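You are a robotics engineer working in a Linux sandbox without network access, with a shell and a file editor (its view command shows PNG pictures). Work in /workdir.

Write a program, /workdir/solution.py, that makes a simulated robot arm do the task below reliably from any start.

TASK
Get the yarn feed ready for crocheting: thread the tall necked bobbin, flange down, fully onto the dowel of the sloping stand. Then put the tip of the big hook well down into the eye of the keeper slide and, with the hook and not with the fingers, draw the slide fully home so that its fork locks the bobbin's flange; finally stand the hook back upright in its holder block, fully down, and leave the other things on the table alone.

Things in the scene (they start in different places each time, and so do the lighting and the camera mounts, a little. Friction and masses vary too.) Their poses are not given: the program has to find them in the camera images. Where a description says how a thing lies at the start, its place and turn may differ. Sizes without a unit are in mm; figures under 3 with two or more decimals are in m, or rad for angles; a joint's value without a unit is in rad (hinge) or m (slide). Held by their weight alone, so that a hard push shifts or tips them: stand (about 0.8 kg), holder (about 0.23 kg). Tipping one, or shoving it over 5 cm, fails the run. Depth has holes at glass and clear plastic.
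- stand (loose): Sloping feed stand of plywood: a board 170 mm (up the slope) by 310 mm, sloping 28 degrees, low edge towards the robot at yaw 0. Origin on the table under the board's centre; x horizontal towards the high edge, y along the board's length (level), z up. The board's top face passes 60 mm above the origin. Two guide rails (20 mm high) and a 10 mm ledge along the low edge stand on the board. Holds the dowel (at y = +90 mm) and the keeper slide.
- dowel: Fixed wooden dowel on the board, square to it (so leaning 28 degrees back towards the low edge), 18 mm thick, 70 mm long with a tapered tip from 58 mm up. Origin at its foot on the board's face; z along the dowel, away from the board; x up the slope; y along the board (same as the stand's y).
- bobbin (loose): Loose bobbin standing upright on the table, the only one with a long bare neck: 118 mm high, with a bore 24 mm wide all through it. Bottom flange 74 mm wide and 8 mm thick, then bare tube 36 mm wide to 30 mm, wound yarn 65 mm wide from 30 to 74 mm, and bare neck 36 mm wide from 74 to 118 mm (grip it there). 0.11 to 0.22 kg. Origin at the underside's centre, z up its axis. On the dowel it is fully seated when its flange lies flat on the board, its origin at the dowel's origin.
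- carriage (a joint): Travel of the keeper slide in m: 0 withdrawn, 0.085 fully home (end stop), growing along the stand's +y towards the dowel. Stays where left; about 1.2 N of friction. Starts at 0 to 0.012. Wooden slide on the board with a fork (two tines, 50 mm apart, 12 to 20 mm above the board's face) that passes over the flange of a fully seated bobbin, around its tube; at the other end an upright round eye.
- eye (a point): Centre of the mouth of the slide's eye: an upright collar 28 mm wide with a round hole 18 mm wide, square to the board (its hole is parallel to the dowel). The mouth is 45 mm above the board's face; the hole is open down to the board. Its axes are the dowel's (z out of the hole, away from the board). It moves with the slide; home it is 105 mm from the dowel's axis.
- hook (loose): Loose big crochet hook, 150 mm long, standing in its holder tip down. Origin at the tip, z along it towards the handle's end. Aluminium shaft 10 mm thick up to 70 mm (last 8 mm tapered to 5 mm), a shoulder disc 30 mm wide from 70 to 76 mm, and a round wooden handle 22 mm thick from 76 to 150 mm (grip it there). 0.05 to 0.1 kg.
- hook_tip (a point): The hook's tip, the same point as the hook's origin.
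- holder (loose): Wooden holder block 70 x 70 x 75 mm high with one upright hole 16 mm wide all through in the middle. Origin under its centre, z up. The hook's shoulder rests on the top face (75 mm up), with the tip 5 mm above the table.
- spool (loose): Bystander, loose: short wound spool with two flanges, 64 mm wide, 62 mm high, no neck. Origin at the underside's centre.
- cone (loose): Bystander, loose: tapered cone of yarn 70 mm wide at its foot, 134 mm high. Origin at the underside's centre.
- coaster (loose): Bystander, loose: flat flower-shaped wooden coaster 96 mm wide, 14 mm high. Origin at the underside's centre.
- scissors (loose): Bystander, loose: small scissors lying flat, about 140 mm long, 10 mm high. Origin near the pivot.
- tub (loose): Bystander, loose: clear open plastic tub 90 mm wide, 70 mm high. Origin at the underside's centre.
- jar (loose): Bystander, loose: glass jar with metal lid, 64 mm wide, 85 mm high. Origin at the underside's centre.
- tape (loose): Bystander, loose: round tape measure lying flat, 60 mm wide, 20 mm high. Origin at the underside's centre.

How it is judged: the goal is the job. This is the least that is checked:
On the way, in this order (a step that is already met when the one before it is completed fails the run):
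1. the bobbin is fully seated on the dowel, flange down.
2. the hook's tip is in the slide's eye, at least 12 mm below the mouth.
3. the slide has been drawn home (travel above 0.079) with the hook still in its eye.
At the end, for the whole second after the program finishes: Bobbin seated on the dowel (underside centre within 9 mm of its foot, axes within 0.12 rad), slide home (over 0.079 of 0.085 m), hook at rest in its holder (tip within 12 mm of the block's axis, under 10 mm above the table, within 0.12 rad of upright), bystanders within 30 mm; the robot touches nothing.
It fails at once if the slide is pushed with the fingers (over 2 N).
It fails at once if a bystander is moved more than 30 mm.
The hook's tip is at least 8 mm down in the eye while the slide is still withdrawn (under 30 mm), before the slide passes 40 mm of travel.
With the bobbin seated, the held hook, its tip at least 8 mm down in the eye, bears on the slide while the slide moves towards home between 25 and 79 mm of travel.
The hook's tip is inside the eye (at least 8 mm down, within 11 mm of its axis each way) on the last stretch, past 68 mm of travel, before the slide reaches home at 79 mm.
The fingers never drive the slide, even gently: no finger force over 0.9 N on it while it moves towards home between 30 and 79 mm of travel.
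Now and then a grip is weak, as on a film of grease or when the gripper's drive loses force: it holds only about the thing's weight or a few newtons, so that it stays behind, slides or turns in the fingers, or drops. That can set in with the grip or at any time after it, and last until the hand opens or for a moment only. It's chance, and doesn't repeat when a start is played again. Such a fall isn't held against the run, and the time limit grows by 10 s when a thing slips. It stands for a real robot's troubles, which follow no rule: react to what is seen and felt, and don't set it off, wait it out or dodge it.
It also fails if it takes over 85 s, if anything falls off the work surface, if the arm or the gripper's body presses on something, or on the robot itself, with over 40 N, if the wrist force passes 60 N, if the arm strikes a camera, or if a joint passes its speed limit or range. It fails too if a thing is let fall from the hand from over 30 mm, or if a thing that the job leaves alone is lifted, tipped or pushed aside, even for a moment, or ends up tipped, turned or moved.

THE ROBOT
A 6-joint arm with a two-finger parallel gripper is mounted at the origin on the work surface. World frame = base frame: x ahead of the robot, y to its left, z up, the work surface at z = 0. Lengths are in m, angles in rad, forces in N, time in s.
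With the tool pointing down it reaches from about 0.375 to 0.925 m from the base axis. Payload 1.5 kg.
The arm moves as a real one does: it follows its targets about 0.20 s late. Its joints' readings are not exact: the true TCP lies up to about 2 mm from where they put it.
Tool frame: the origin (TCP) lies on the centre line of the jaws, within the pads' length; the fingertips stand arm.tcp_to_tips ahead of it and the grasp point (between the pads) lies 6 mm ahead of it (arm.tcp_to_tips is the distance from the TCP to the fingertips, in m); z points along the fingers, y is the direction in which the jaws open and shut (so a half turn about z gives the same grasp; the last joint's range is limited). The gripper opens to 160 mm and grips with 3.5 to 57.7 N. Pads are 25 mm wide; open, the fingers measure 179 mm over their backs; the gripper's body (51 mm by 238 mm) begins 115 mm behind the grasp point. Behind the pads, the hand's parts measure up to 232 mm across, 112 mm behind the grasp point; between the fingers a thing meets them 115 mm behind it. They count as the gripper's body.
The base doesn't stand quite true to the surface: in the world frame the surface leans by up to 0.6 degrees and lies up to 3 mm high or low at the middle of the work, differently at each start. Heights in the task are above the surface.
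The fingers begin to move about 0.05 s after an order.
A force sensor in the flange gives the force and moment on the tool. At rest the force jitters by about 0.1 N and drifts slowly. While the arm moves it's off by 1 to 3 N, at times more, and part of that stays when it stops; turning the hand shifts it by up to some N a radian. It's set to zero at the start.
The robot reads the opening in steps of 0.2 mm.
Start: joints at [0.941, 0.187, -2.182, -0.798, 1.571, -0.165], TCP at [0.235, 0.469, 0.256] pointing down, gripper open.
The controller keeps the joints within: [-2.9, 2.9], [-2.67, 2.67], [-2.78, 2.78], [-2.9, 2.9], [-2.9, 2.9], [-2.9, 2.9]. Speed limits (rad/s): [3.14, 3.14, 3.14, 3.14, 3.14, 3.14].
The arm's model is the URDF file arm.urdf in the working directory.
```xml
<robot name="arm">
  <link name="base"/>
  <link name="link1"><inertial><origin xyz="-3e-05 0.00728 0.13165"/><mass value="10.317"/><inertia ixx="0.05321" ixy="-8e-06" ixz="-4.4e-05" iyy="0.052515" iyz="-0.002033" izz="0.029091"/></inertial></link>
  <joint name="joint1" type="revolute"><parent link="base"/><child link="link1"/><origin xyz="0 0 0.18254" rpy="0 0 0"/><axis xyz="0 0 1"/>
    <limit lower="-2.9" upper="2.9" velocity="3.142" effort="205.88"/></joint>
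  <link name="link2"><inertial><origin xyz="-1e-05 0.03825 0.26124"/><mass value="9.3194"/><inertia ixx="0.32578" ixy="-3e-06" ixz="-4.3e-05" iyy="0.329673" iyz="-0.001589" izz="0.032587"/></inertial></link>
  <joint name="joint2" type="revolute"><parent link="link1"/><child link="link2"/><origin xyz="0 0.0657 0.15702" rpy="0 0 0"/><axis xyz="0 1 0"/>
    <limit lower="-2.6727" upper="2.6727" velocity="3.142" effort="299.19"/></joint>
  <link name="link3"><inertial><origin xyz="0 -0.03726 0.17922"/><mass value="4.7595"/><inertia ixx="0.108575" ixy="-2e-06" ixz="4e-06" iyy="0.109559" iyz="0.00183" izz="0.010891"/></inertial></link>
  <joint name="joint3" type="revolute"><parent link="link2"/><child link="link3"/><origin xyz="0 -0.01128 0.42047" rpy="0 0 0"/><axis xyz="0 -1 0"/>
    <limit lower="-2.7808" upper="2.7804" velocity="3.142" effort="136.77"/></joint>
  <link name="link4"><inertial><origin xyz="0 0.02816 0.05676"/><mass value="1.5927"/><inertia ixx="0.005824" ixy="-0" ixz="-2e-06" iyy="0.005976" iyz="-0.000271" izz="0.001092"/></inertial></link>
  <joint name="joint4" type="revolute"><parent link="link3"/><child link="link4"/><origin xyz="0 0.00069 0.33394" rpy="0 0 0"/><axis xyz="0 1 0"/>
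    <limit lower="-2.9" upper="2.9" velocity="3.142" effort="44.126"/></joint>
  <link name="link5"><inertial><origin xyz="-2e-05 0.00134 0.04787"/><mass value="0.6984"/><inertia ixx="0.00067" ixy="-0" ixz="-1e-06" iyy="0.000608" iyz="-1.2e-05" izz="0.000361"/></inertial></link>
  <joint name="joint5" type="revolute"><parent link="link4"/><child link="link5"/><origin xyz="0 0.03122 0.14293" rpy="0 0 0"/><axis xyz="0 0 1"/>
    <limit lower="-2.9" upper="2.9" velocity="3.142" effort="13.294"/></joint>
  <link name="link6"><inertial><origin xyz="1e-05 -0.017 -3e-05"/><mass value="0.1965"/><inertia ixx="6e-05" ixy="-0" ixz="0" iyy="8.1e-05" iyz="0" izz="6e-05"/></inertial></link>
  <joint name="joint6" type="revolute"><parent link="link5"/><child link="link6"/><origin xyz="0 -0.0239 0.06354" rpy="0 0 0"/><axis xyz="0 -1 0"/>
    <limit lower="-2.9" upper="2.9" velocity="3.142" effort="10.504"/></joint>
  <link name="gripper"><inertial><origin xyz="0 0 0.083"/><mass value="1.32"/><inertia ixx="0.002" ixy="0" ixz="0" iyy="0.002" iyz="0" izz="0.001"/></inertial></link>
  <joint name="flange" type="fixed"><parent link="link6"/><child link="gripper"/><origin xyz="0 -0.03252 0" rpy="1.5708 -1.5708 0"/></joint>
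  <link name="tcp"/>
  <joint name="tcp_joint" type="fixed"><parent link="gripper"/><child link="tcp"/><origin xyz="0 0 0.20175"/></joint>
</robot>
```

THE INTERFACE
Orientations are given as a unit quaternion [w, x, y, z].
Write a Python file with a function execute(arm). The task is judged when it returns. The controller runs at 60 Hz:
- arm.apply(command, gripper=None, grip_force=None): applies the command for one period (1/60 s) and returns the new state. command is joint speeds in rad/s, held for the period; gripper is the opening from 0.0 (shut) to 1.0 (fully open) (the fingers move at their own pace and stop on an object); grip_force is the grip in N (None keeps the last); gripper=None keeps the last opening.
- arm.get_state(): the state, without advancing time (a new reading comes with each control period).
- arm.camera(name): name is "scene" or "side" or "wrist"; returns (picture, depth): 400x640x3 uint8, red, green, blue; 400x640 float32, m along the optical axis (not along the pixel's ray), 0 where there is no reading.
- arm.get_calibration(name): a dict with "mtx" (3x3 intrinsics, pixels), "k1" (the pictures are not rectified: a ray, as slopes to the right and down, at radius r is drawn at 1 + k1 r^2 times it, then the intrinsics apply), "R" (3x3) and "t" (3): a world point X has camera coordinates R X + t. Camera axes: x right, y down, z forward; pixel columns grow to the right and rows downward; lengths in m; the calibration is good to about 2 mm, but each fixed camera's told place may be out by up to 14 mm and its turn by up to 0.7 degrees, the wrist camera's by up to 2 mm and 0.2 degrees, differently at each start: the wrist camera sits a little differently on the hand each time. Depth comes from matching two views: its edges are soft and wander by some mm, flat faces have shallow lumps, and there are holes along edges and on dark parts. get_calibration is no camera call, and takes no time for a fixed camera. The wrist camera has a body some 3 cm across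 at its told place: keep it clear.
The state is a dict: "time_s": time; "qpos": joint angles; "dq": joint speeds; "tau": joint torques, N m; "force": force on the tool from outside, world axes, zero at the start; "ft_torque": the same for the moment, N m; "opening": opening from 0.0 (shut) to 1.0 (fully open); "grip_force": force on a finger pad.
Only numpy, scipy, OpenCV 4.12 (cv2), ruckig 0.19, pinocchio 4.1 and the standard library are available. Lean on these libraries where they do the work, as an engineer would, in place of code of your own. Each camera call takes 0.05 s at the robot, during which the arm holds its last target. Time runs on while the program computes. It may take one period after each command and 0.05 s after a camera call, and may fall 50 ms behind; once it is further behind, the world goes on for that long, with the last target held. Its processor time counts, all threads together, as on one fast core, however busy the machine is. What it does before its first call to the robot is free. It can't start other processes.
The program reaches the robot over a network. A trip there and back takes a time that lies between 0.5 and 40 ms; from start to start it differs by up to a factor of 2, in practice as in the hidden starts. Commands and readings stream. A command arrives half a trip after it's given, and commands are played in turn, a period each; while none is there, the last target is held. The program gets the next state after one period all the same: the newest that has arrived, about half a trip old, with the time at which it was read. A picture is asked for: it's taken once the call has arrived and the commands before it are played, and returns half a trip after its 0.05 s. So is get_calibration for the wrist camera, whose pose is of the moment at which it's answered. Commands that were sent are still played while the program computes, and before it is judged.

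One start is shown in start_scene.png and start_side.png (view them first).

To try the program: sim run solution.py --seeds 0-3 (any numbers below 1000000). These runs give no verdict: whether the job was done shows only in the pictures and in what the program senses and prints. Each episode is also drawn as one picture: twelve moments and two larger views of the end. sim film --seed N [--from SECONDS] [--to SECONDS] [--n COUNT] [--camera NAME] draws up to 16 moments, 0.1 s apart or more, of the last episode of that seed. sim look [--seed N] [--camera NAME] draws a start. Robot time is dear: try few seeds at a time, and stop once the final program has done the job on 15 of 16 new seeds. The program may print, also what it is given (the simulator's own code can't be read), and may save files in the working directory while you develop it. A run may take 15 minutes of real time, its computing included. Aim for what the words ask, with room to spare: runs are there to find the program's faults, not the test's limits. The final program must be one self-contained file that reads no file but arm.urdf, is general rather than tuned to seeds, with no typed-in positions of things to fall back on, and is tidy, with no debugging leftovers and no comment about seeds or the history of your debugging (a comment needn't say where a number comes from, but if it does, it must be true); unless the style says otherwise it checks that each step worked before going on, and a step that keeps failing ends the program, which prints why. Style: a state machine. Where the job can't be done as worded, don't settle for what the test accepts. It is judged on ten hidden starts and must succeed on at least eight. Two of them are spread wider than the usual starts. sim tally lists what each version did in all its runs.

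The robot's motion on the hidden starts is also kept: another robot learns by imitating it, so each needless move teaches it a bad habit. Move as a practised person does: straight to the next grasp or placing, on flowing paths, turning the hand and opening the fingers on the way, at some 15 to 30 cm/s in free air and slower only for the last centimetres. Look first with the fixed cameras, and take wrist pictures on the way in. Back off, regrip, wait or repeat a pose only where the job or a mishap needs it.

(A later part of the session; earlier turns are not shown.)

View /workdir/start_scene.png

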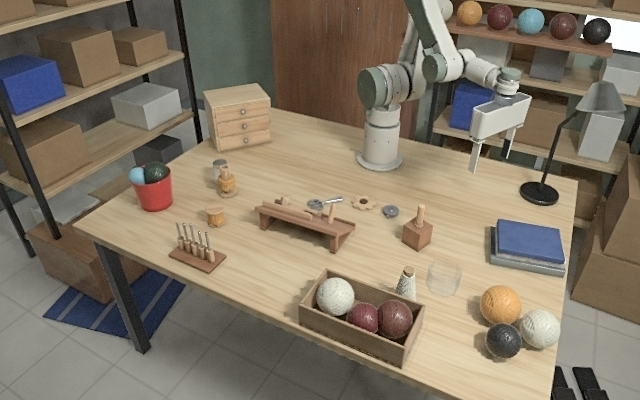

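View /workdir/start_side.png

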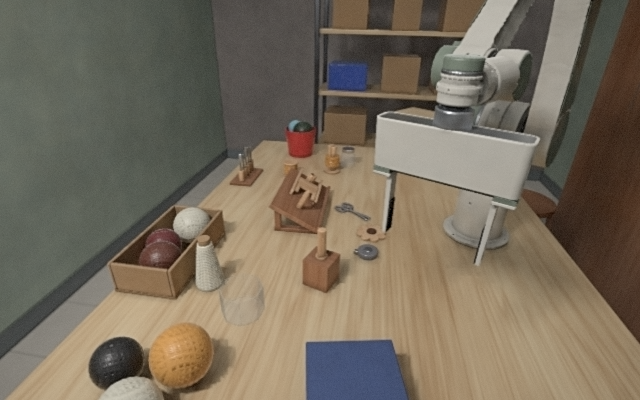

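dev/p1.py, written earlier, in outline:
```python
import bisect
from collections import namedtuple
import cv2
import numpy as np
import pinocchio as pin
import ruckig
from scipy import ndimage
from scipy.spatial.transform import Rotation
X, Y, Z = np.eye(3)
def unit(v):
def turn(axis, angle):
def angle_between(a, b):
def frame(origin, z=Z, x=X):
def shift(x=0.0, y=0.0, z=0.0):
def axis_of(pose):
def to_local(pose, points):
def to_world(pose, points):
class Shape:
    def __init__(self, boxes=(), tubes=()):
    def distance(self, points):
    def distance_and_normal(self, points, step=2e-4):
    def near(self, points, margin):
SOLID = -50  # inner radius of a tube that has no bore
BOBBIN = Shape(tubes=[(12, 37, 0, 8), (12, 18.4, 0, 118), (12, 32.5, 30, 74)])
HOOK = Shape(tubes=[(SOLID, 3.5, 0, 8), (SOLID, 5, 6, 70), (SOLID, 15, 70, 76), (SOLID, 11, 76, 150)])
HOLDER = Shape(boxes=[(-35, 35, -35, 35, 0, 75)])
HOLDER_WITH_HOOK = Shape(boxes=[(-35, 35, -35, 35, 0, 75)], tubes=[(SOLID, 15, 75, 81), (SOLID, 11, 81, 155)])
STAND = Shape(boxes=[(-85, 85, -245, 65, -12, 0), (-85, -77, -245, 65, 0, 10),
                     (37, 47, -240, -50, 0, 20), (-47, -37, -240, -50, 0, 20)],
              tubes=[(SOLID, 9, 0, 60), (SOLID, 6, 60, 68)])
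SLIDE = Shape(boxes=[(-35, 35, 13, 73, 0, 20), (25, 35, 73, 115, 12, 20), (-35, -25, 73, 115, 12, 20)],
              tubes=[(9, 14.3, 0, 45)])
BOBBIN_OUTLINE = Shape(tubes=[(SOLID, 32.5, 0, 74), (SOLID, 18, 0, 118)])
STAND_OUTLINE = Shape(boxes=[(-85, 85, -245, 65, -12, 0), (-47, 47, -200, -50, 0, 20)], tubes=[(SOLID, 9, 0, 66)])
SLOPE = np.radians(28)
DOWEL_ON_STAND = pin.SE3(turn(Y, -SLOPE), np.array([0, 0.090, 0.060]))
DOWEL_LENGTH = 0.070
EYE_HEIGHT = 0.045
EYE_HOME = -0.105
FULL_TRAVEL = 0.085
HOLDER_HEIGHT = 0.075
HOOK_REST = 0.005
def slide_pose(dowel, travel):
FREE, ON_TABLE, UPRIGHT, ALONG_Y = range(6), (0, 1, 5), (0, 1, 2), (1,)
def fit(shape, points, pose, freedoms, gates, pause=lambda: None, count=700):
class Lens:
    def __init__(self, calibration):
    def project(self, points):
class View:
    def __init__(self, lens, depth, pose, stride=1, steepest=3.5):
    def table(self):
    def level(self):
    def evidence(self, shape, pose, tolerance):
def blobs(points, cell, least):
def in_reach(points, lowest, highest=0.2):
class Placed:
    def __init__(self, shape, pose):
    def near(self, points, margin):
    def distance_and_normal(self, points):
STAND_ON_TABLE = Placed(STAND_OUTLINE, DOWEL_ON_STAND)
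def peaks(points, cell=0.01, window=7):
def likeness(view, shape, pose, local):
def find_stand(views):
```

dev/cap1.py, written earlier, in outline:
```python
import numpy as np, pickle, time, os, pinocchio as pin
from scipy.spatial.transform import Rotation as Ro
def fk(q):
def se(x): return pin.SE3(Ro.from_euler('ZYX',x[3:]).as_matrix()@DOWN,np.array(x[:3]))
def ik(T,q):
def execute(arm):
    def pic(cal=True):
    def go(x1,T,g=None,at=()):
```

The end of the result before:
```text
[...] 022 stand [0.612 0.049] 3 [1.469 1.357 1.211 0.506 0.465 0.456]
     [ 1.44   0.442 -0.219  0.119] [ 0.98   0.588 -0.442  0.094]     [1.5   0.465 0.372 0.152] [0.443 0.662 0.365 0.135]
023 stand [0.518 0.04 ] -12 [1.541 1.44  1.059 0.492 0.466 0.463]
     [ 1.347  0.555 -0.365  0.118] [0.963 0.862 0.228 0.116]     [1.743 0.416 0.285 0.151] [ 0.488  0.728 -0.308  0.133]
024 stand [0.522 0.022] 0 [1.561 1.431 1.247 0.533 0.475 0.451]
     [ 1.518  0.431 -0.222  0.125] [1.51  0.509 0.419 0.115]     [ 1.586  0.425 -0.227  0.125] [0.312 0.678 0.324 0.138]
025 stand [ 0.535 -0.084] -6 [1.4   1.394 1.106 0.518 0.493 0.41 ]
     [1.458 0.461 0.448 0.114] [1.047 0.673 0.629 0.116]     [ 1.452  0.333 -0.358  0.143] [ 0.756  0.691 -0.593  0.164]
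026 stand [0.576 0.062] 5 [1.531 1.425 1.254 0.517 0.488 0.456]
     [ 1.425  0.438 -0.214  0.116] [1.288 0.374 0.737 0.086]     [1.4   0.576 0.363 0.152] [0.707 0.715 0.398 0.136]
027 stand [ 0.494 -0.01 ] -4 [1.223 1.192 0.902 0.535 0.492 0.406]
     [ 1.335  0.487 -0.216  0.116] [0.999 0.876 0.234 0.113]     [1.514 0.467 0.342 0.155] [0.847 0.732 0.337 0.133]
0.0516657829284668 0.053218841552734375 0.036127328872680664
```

```bash
cd /workdir; cat > dev/t3.py <<'E'
import sys,time,glob,pickle;sys.path.insert(0,'dev')
from p1 import *
from cap1 import fk
from scipy.interpolate import CubicHermiteSpline
np.set_printoptions(precision=2,suppress=True,linewidth=200)
log,pics=pickle.load(open('data/d1.pkl','rb'))
c=pics[0]['c'];L=Lens(c);H=fk(pics[0]['s2']['qpos']).actInv(pin.SE3(np.array(c['R']),np.array(c['t'])).inverse())
d0=frame([.475,.071,0],Z,np.array([np.cos(.25),np.sin(.25),0]))*DOWEL_ON_STAND
def circ(r,z): a=np.linspace(0,6.283,24);return np.c_[r*np.cos(a),r*np.sin(a),z+0*a]
def wire(sh):
    out=[]
    for r,z in sh.tubes:
        for zz in z:
            for rr in r:
                if rr>0: out.append(circ(rr,zz))
    for b in sh.boxes:
        for zz in b[2]: out.append(np.array([[b[0][i],b[1][j],zz] for i,j in((0,0),(0,1),(1,1),(1,0),(0,0))]))
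    return out
def draw(im,v,sh,p,k,col=(0,255,0)):
    for w in wire(sh):
        w=np.vstack([np.linspace(a,b,6) for a,b in zip(w[:-1],w[1:])])
        u=(v.lens.project(to_world(v.pose.actInv(p),w))+.5)*k-.5
        cv2.polylines(im,[np.rint(u*16).astype(np.int32)],False,col,1,cv2.LINE_AA,4)
def sfit(v):
    p=v.points[v.points[:,2]>.015]
    d=fit(STAND,p,d0,FREE,(.03,.02,.015,.01))
    s=fit(SLIDE,p[to_local(d,p)[:,2]>.005],slide_pose(d,.006),ALONG_Y,(.01,.008,.006,.004))
    p2=p[~SLIDE.near(to_local(s,p),.003)]
    d=fit(STAND,p2,d,FREE,(.008,.006,.004,.004,.003,.003),count=2500)
    l=to_local(d,p);q=p[(np.hypot(l[:,0],l[:,1])<.016)&(l[:,2]>.01)]
    d2=fit(STAND,q,d,(0,1),(.005,.004,.003,.003))
    s=slide_pose(d,d.actInv(s).translation[1]+.19)
    l=to_local(s,p);q=p[(np.hypot(l[:,0],l[:,1])<.02)&(l[:,2]>.024)]
    s2=fit(SLIDE,q,s,(0,1),(.005,.004,.003,.003))
    return d,d2,s,s2
if __name__=='__main__':
  ref=None;ims=[]
  for i in (4,6,8,1,2,3,5,7):
    p=pics[i];a,b=p['s0'],p['s1']
    sp=CubicHermiteSpline([a['time_s'],b['time_s']],[a['qpos'],b['qpos']],[a['dq'],b['dq']])
    for back in ((0,) if p['c'] else (0,.025,.05)):
        t=time.time();v=View(L,p['im'][1],fk(sp(b['time_s']-back))*H,2);t1=time.time();R=sfit(v)
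        if ref is None: ref=R[0]
        print(i,back,round(b['time_s']-a['time_s'],3),*[ref.actInv(r).translation*1e3 for r in R],np.degrees(pin.log3(ref.actInv(R[0]).rotation)),np.array(v.evidence(STAND,R[0],.004)),np.array([t1-t,time.time()-t1])*1e3)
    if i in(6,8):
        im=cv2.resize(p['im'][0][...,::-1],None,fx=4,fy=4,interpolation=cv2.INTER_CUBIC);draw(im,v,STAND,R[0],4);draw(im,v,SLIDE,R[3],4,(255,0,0));ims.append(im[350:1050,140:1780] if i==6 else im[350:1050,900:2540])
  cv2.imwrite('m.png',np.vstack(ims));ims=[]
  for i,sh,xy,fr in((9,HOLDER_WITH_HOOK,(.494,.414),(0,1,2,5)),(10,BOBBIN,(.516,-.307),UPRIGHT)):
    p=pics[i];v=View(L,p['im'][1],fk(p['s1']['qpos'])*H,1);T=v.table();pts=v.points[to_local(T,v.points)[:,2]>.005]
    r=fit(sh,pts,T*shift(*xy),fr,(.03,.02,.015,.01,.008,.005,.004,.003,.003,.003));print(T.actInv(r).translation*1e3,v.evidence(sh,r,.004))
    im=cv2.resize(p['im'][0][...,::-1],None,fx=5,fy=5,interpolation=cv2.INTER_CUBIC);draw(im,v,sh,r,5);ims.append(im[500:1300,1250:2000])
  cv2.imwrite('m2.png',np.hstack(ims))
E
python3 dev/t3.py
```

View /workdir/m.png

View /workdir/m2.png

```text
4 0 0.05 [0. 0. 0.] [-0.44  0.01 -0.  ] [  -0.   -186.56    0.  ] [  -0.66 -186.44    0.  ] [-0. -0. -0.] [0.65 0.06] [ 9.13 18.68]
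6 0 0.05 [0.14 0.97 0.31] [-0.53  0.5   0.31] [   0.41 -186.08    0.05] [  -0.03 -186.2     0.05] [ 0.08 -0.06  0.08] [0.68 0.05] [ 4.14 18.23]
8 0 0.058 [-0.23 -1.1  -0.26] [-0.55 -0.47 -0.26] [   0.13 -186.47   -0.24] [   0.09 -186.66   -0.24] [-0.01 -0.02  0.11] [0.7  0.04] [ 5.56 20.14]
1 0 0.05 [ 0.04 -8.64  0.62] [ 3.78 -9.13  0.63] [  -0.19 -194.74    3.99] [   0.24 -192.63    3.96] [-1.04 -0.03 -0.07] [0.55 0.14] [ 5.11 16.41]
1 0.025 0.05 [ -0.01 -13.89   0.21] [ -1.16 -13.71   0.21] [  -2.58 -198.      1.93] [  -3.47 -200.42    1.95] [-0.54 -0.02 -0.8 ] [0.65 0.02] [ 3.53 15.87]
1 0.05 0.05 [ 0.64 -2.97 -0.51] [-0.47 -2.79 -0.51] [   1.03 -187.66   -0.39] [   0.4  -189.62   -0.39] [-0.04  0.    0.12] [0.65 0.02] [ 4.6  18.19]
2 0 0.05 [  3.09 -20.08  -1.47] [  2.47 -23.08  -1.41] [  -3.04 -205.28    2.21] [  -3.98 -203.57    2.17] [-1.14 -0.15 -1.9 ] [0.67 0.08] [ 4.27 15.23]
2 0.025 0.05 [  1.71 -13.03  -0.92] [  0.83 -12.2   -0.93] [  -1.61 -196.91    1.07] [  -2.05 -198.41    1.09] [-0.62 -0.1  -1.04] [0.7  0.07] [ 3.5  15.15]
2 0.05 0.05 [-0.04 -2.12 -0.43] [-0.95 -1.26 -0.44] [   0.03 -187.39   -0.2 ] [  -0.35 -187.54   -0.2 ] [-0.07 -0.06  0.02] [0.7  0.07] [ 3.71 18.52]
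3 0 0.058 [  4.47 -15.82  -2.36] [  3.75 -14.62  -2.37] [   0.08 -197.04    0.03] [   0.43 -196.12    0.02] [-0.76 -0.03 -1.39] [0.68 0.09] [ 4.72 19.23]
3 0.025 0.058 [  2.54 -10.05  -1.46] [ 1.7  -8.83 -1.47] [  -0.25 -194.85   -0.04] [  -0.46 -195.27   -0.03] [-0.44 -0.   -0.86] [0.67 0.08] [ 4.44 13.22]
3 0.05 0.058 [ 0.37 -3.81 -0.52] [-0.48 -2.72 -0.52] [  -0.34 -189.28   -0.12] [  -0.59 -189.19   -0.12] [-0.12  0.   -0.22] [0.67 0.09] [ 3.97 17.38]
5 0 0.058 [  3.89 -13.24   5.92] [  7.7  -12.98   5.91] [   4.32 -198.8     6.02] [   0.44 -196.81    6.02] [-0.03  0.08  0.13] [0.02 0.76] [ 3.87 15.58]
5 0.025 0.058 [-3.42 -6.39 -3.37] [-3.75 -4.53 -3.37] [   4.54 -191.57   -3.42] [   2.45 -189.74   -3.42] [ 0.02 -0.01  2.46] [0.5 0.2] [ 4.56 16.51]
5 0.05 0.058 [-0.97 -0.69 -0.8 ] [-1.65 -0.89 -0.8 ] [  -0.41 -188.49   -0.84] [  -1.03 -187.31   -0.84] [ 0.01 -0.    0.17] [0.65 0.06] [ 4.28 16.52]
7 0 0.05 [ 0.14 11.85  2.18] [-0.5  11.76  2.18] [   0.75 -174.45    1.92] [   0.32 -174.48    1.92] [ 0.08 -0.06  0.19] [0.68 0.05] [ 4.23 19.34]
7 0.025 0.05 [0.04 6.02 1.15] [-0.67  5.75  1.15] [   0.58 -180.55    0.89] [   0.12 -180.49    0.89] [ 0.08 -0.09  0.17] [0.68 0.06] [ 3.79 20.11]
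7 0.05 0.05 [-0.17  0.33  0.12] [-0.87  0.01  0.12] [   0.35 -186.28   -0.1 ] [  -0.09 -186.23   -0.1 ] [ 0.07 -0.08  0.16] [0.68 0.06] [ 4.24 17.94]
[487.54 411.19  -0.1 ] (np.float64(0.37037037037037035), np.float64(0.5481481481481482))
[ 506.48 -307.87   -0.35] (np.float64(0.21363636363636362), np.float64(0.4772727272727273))
```

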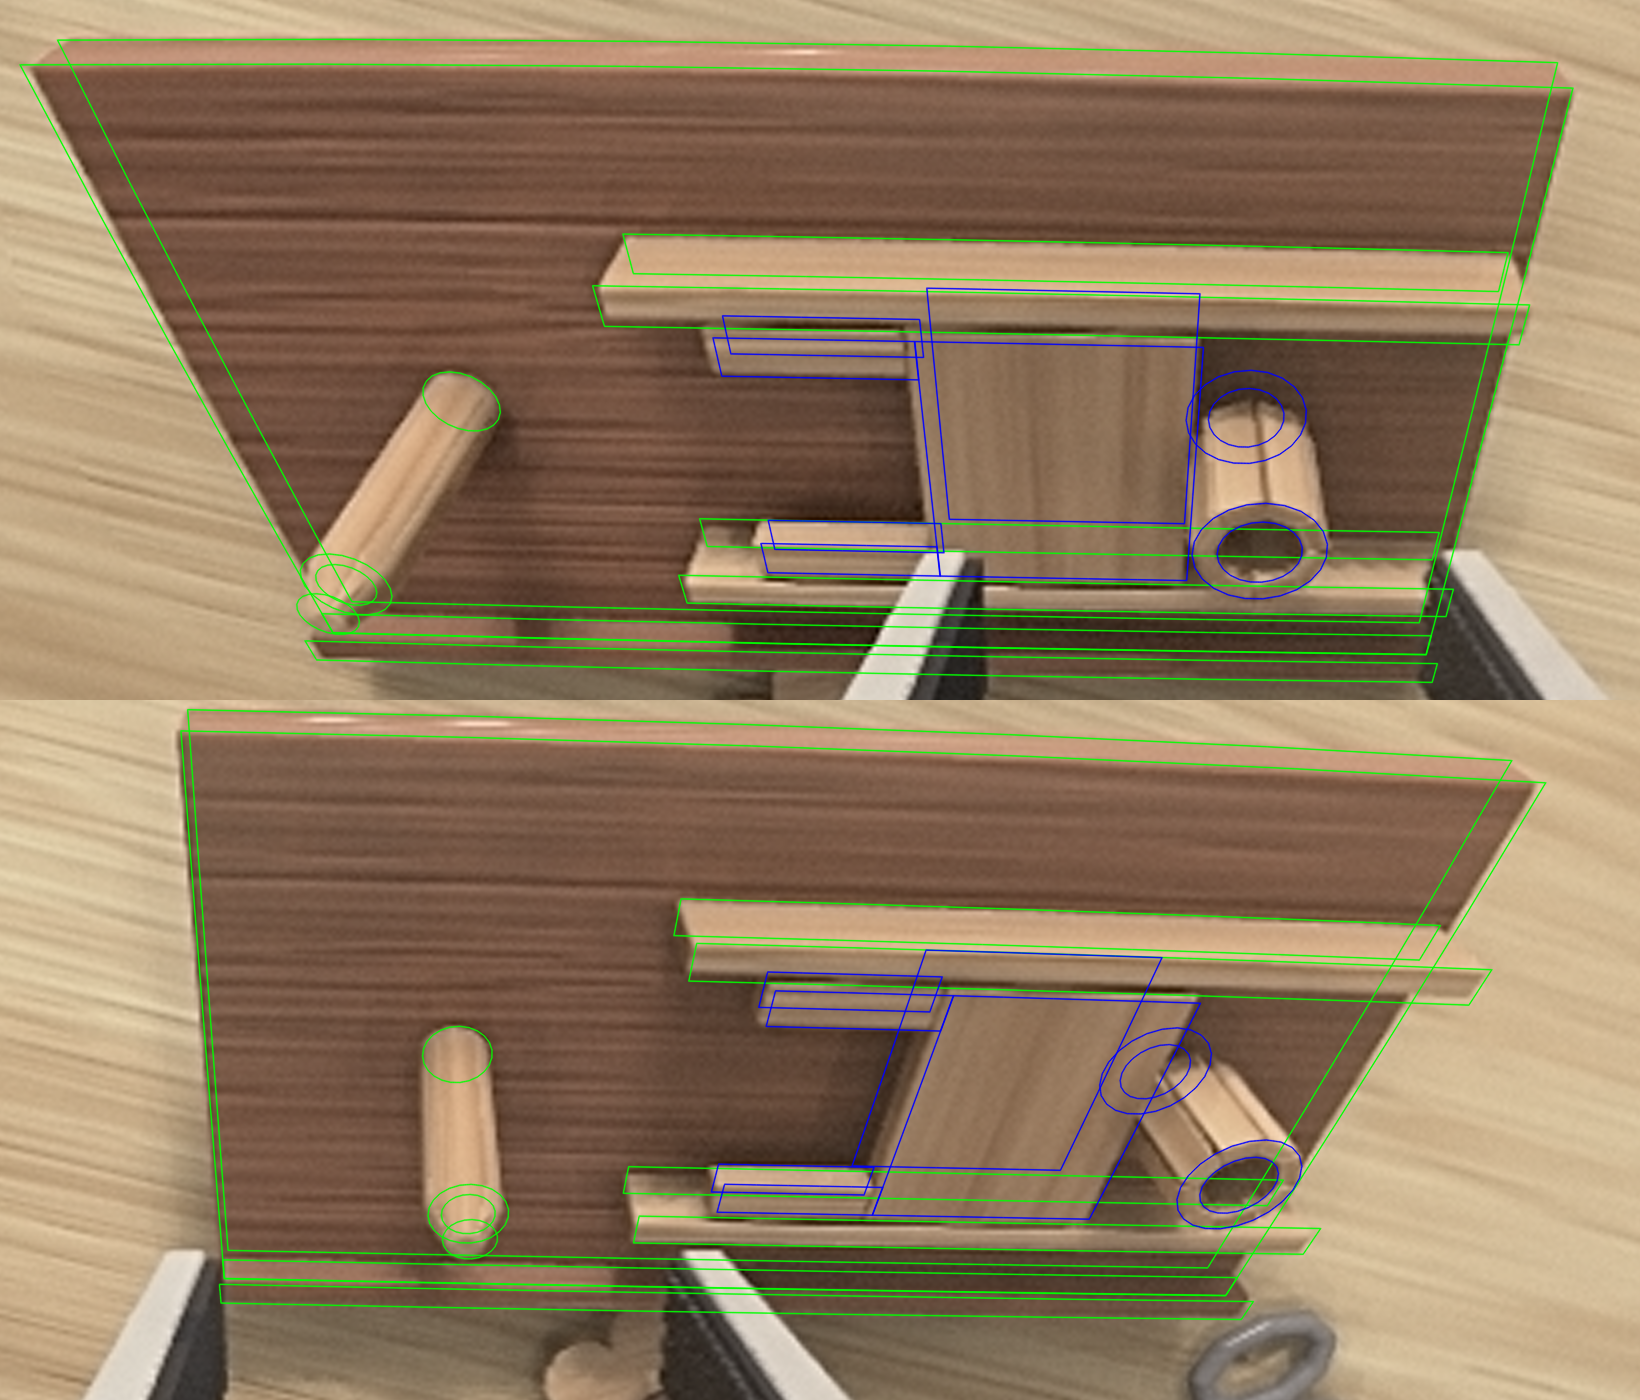

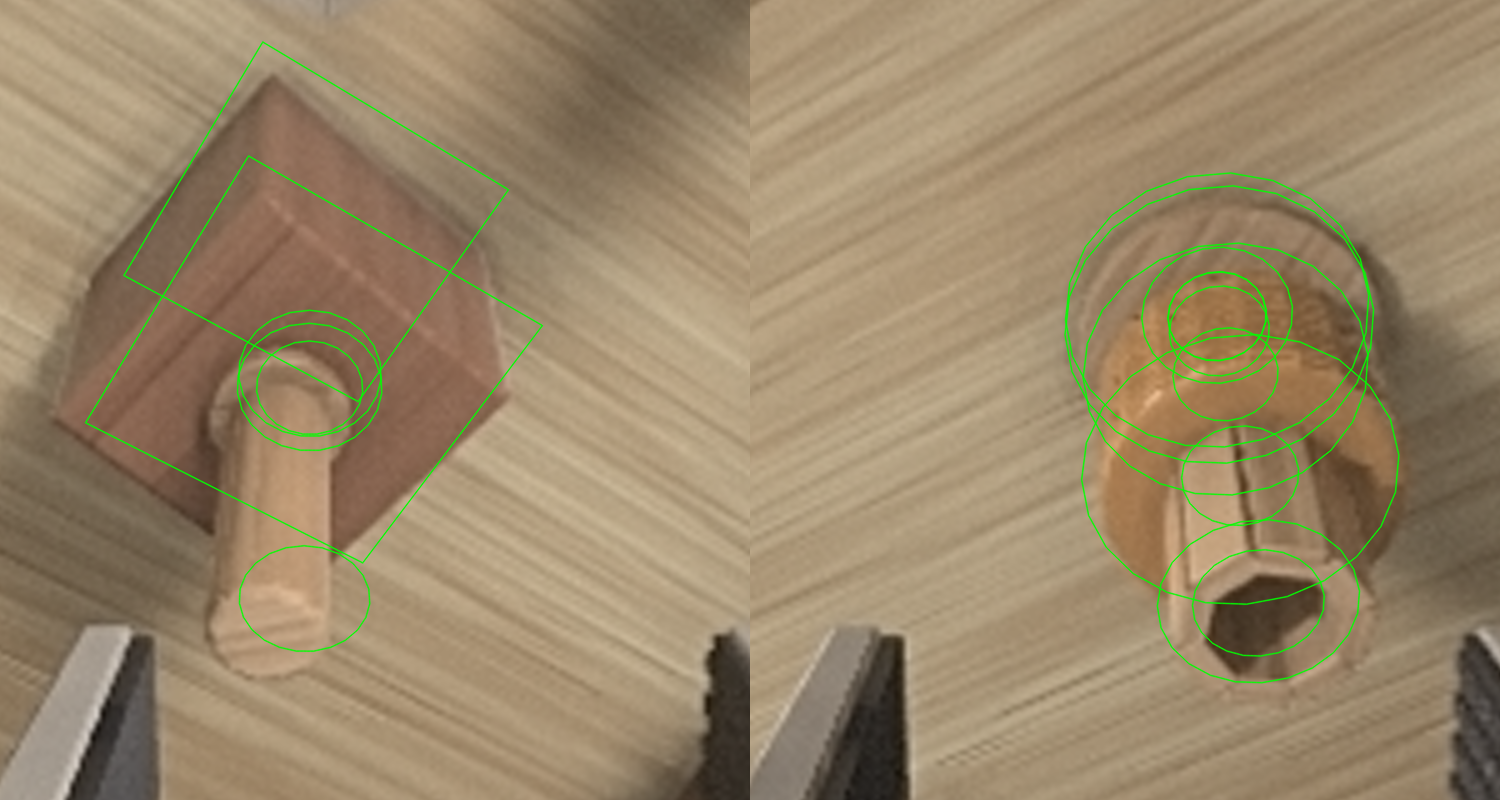

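```bash
cd /workdir; cat > dev/t4.py <<'E'
import sys;sys.path.insert(0,'dev')
from t3 import *
ims=[]
for i,sh,xy,fr in((9,HOLDER_WITH_HOOK,(.494,.414),(0,1,2,5)),(10,BOBBIN,(.516,-.307),UPRIGHT)):
    p=pics[i];v=View(L,p['im'][1],fk(p['s1']['qpos'])*H,1);T=v.table();pts=v.points[to_local(T,v.points)[:,2]>.005]
    r=T*shift(*xy)
    for g in (.03,.02,.015,.01,.008,.005,.004,.003,.003,.003):
        r=fit(sh,pts,r,fr,(g,));print(g,T.actInv(r).translation*1e3,pin.log3(r.rotation))
    l=to_local(r,pts);l=l[np.hypot(l[:,0],l[:,1])<.06]
    im=np.zeros((700,1200,3),np.uint8)
    col=cv2.applyColorMap((l[:,2]/.16*255).clip(0,255).astype(np.uint8)[:,None],cv2.COLORMAP_TURBO)[:,0]
    im[(350-l[:,0]*4000).astype(int),(300-l[:,1]*4000).astype(int)]=col
    im[(690-l[:,2]*4000).astype(int).clip(0,699),(900-l[:,0]*4000).astype(int)]=col
    im=cv2.dilate(im,np.ones((2,2)))
    for w in wire(sh):
        cv2.polylines(im,[np.c_[300-w[:,1]*4000,350-w[:,0]*4000].astype(np.int32)],False,(255,255,255));cv2.polylines(im,[np.c_[900-w[:,0]*4000,690-w[:,2]*4000].astype(np.int32)],False,(255,255,255))
    ims.append(im)
cv2.imwrite('m.png',np.vstack(ims))
E
python3 dev/t4.py
```

View /workdir/m.png

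```text
0.03 [492.88 413.12  -0.06] [-0.    0.01  0.1 ]
0.02 [492.56 413.14  -0.04] [0.   0.01 0.16]
0.015 [492.54 413.33  -0.05] [0.   0.01 0.18]
0.01 [492.46 413.35  -0.08] [0.   0.01 0.18]
0.008 [491.99 413.02  -0.1 ] [0.   0.01 0.16]
0.005 [490.92 412.62  -0.09] [0.   0.01 0.15]
0.004 [490.21 412.    -0.12] [0.   0.01 0.13]
0.003 [489.34 411.43  -0.07] [-0.    0.01  0.11]
0.003 [488.02 411.08  -0.11] [-0.    0.01  0.07]
0.003 [487.09 410.77  -0.1 ] [-0.    0.01  0.05]
0.03 [ 512.15 -307.22   -0.62] [0.   0.01 0.  ]
0.02 [ 509.23 -307.06   -0.76] [0.   0.01 0.  ]
0.015 [ 506.38 -307.06   -0.69] [0.   0.01 0.  ]
0.01 [ 505.57 -307.2    -0.52] [0.   0.01 0.  ]
0.008 [ 505.43 -306.93   -0.48] [0.   0.01 0.  ]
0.005 [ 505.81 -306.73   -0.41] [0.   0.01 0.  ]
0.004 [ 506.1  -306.91   -0.37] [0.   0.01 0.  ]
0.003 [ 506.24 -307.09   -0.38] [0.   0.01 0.  ]
0.003 [ 506.33 -307.33   -0.38] [0.   0.01 0.  ]
0.003 [ 506.38 -307.64   -0.38] [0.   0.01 0.  ]
```

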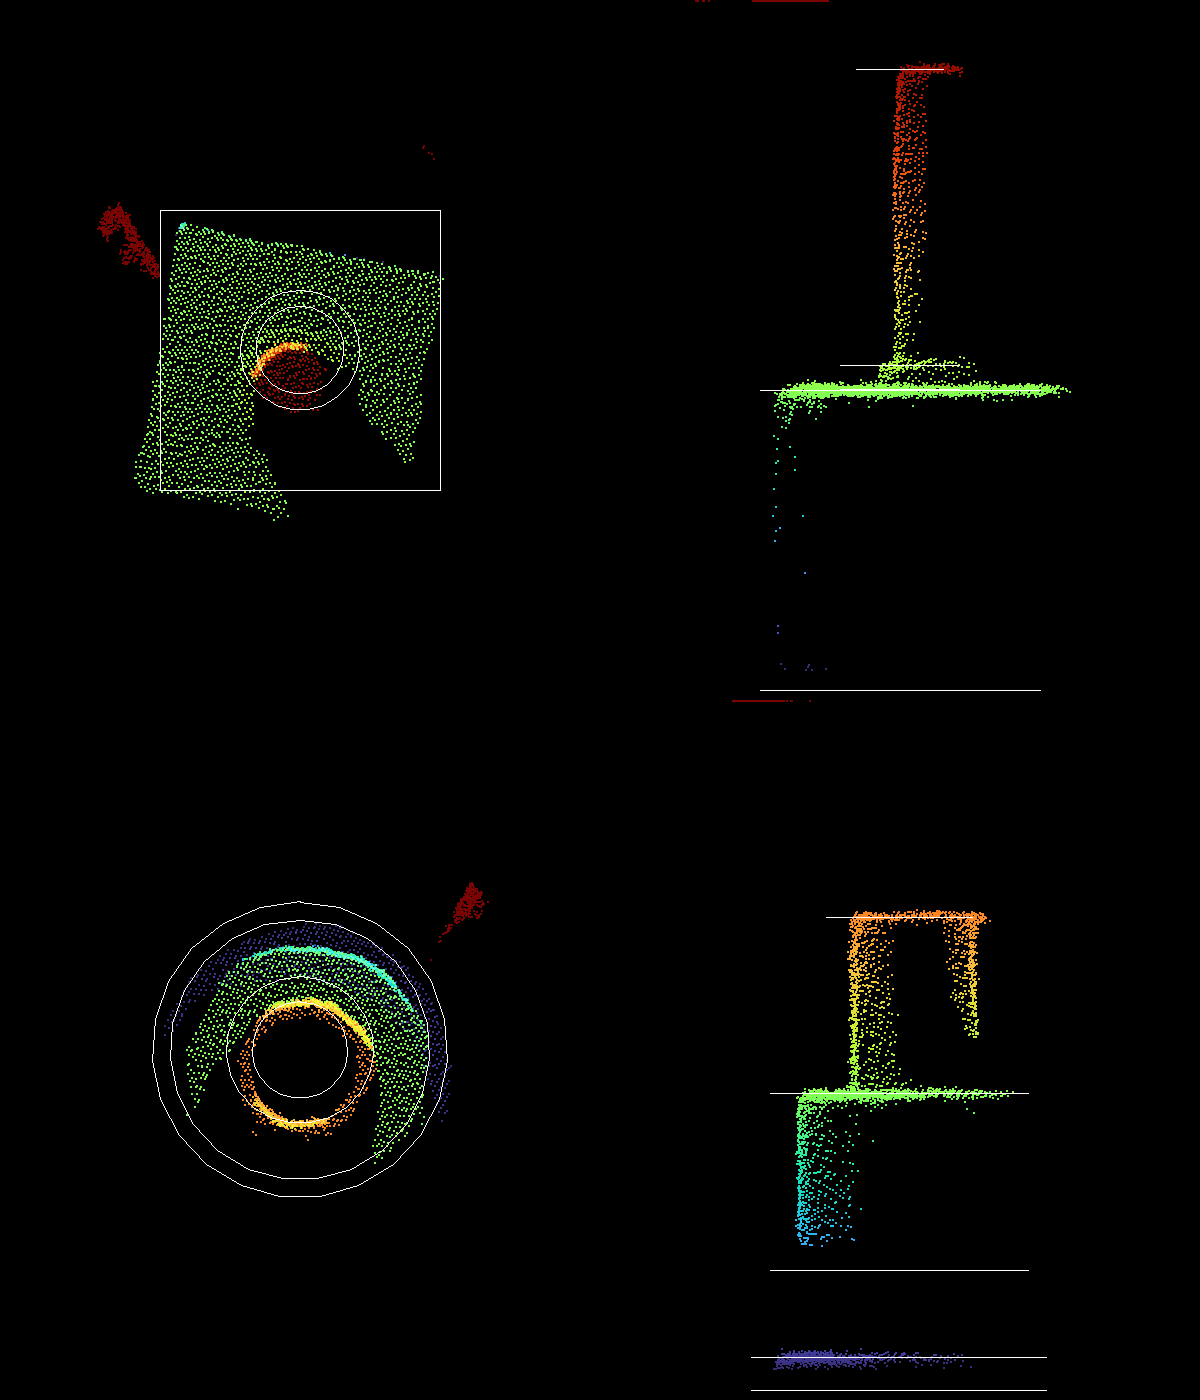

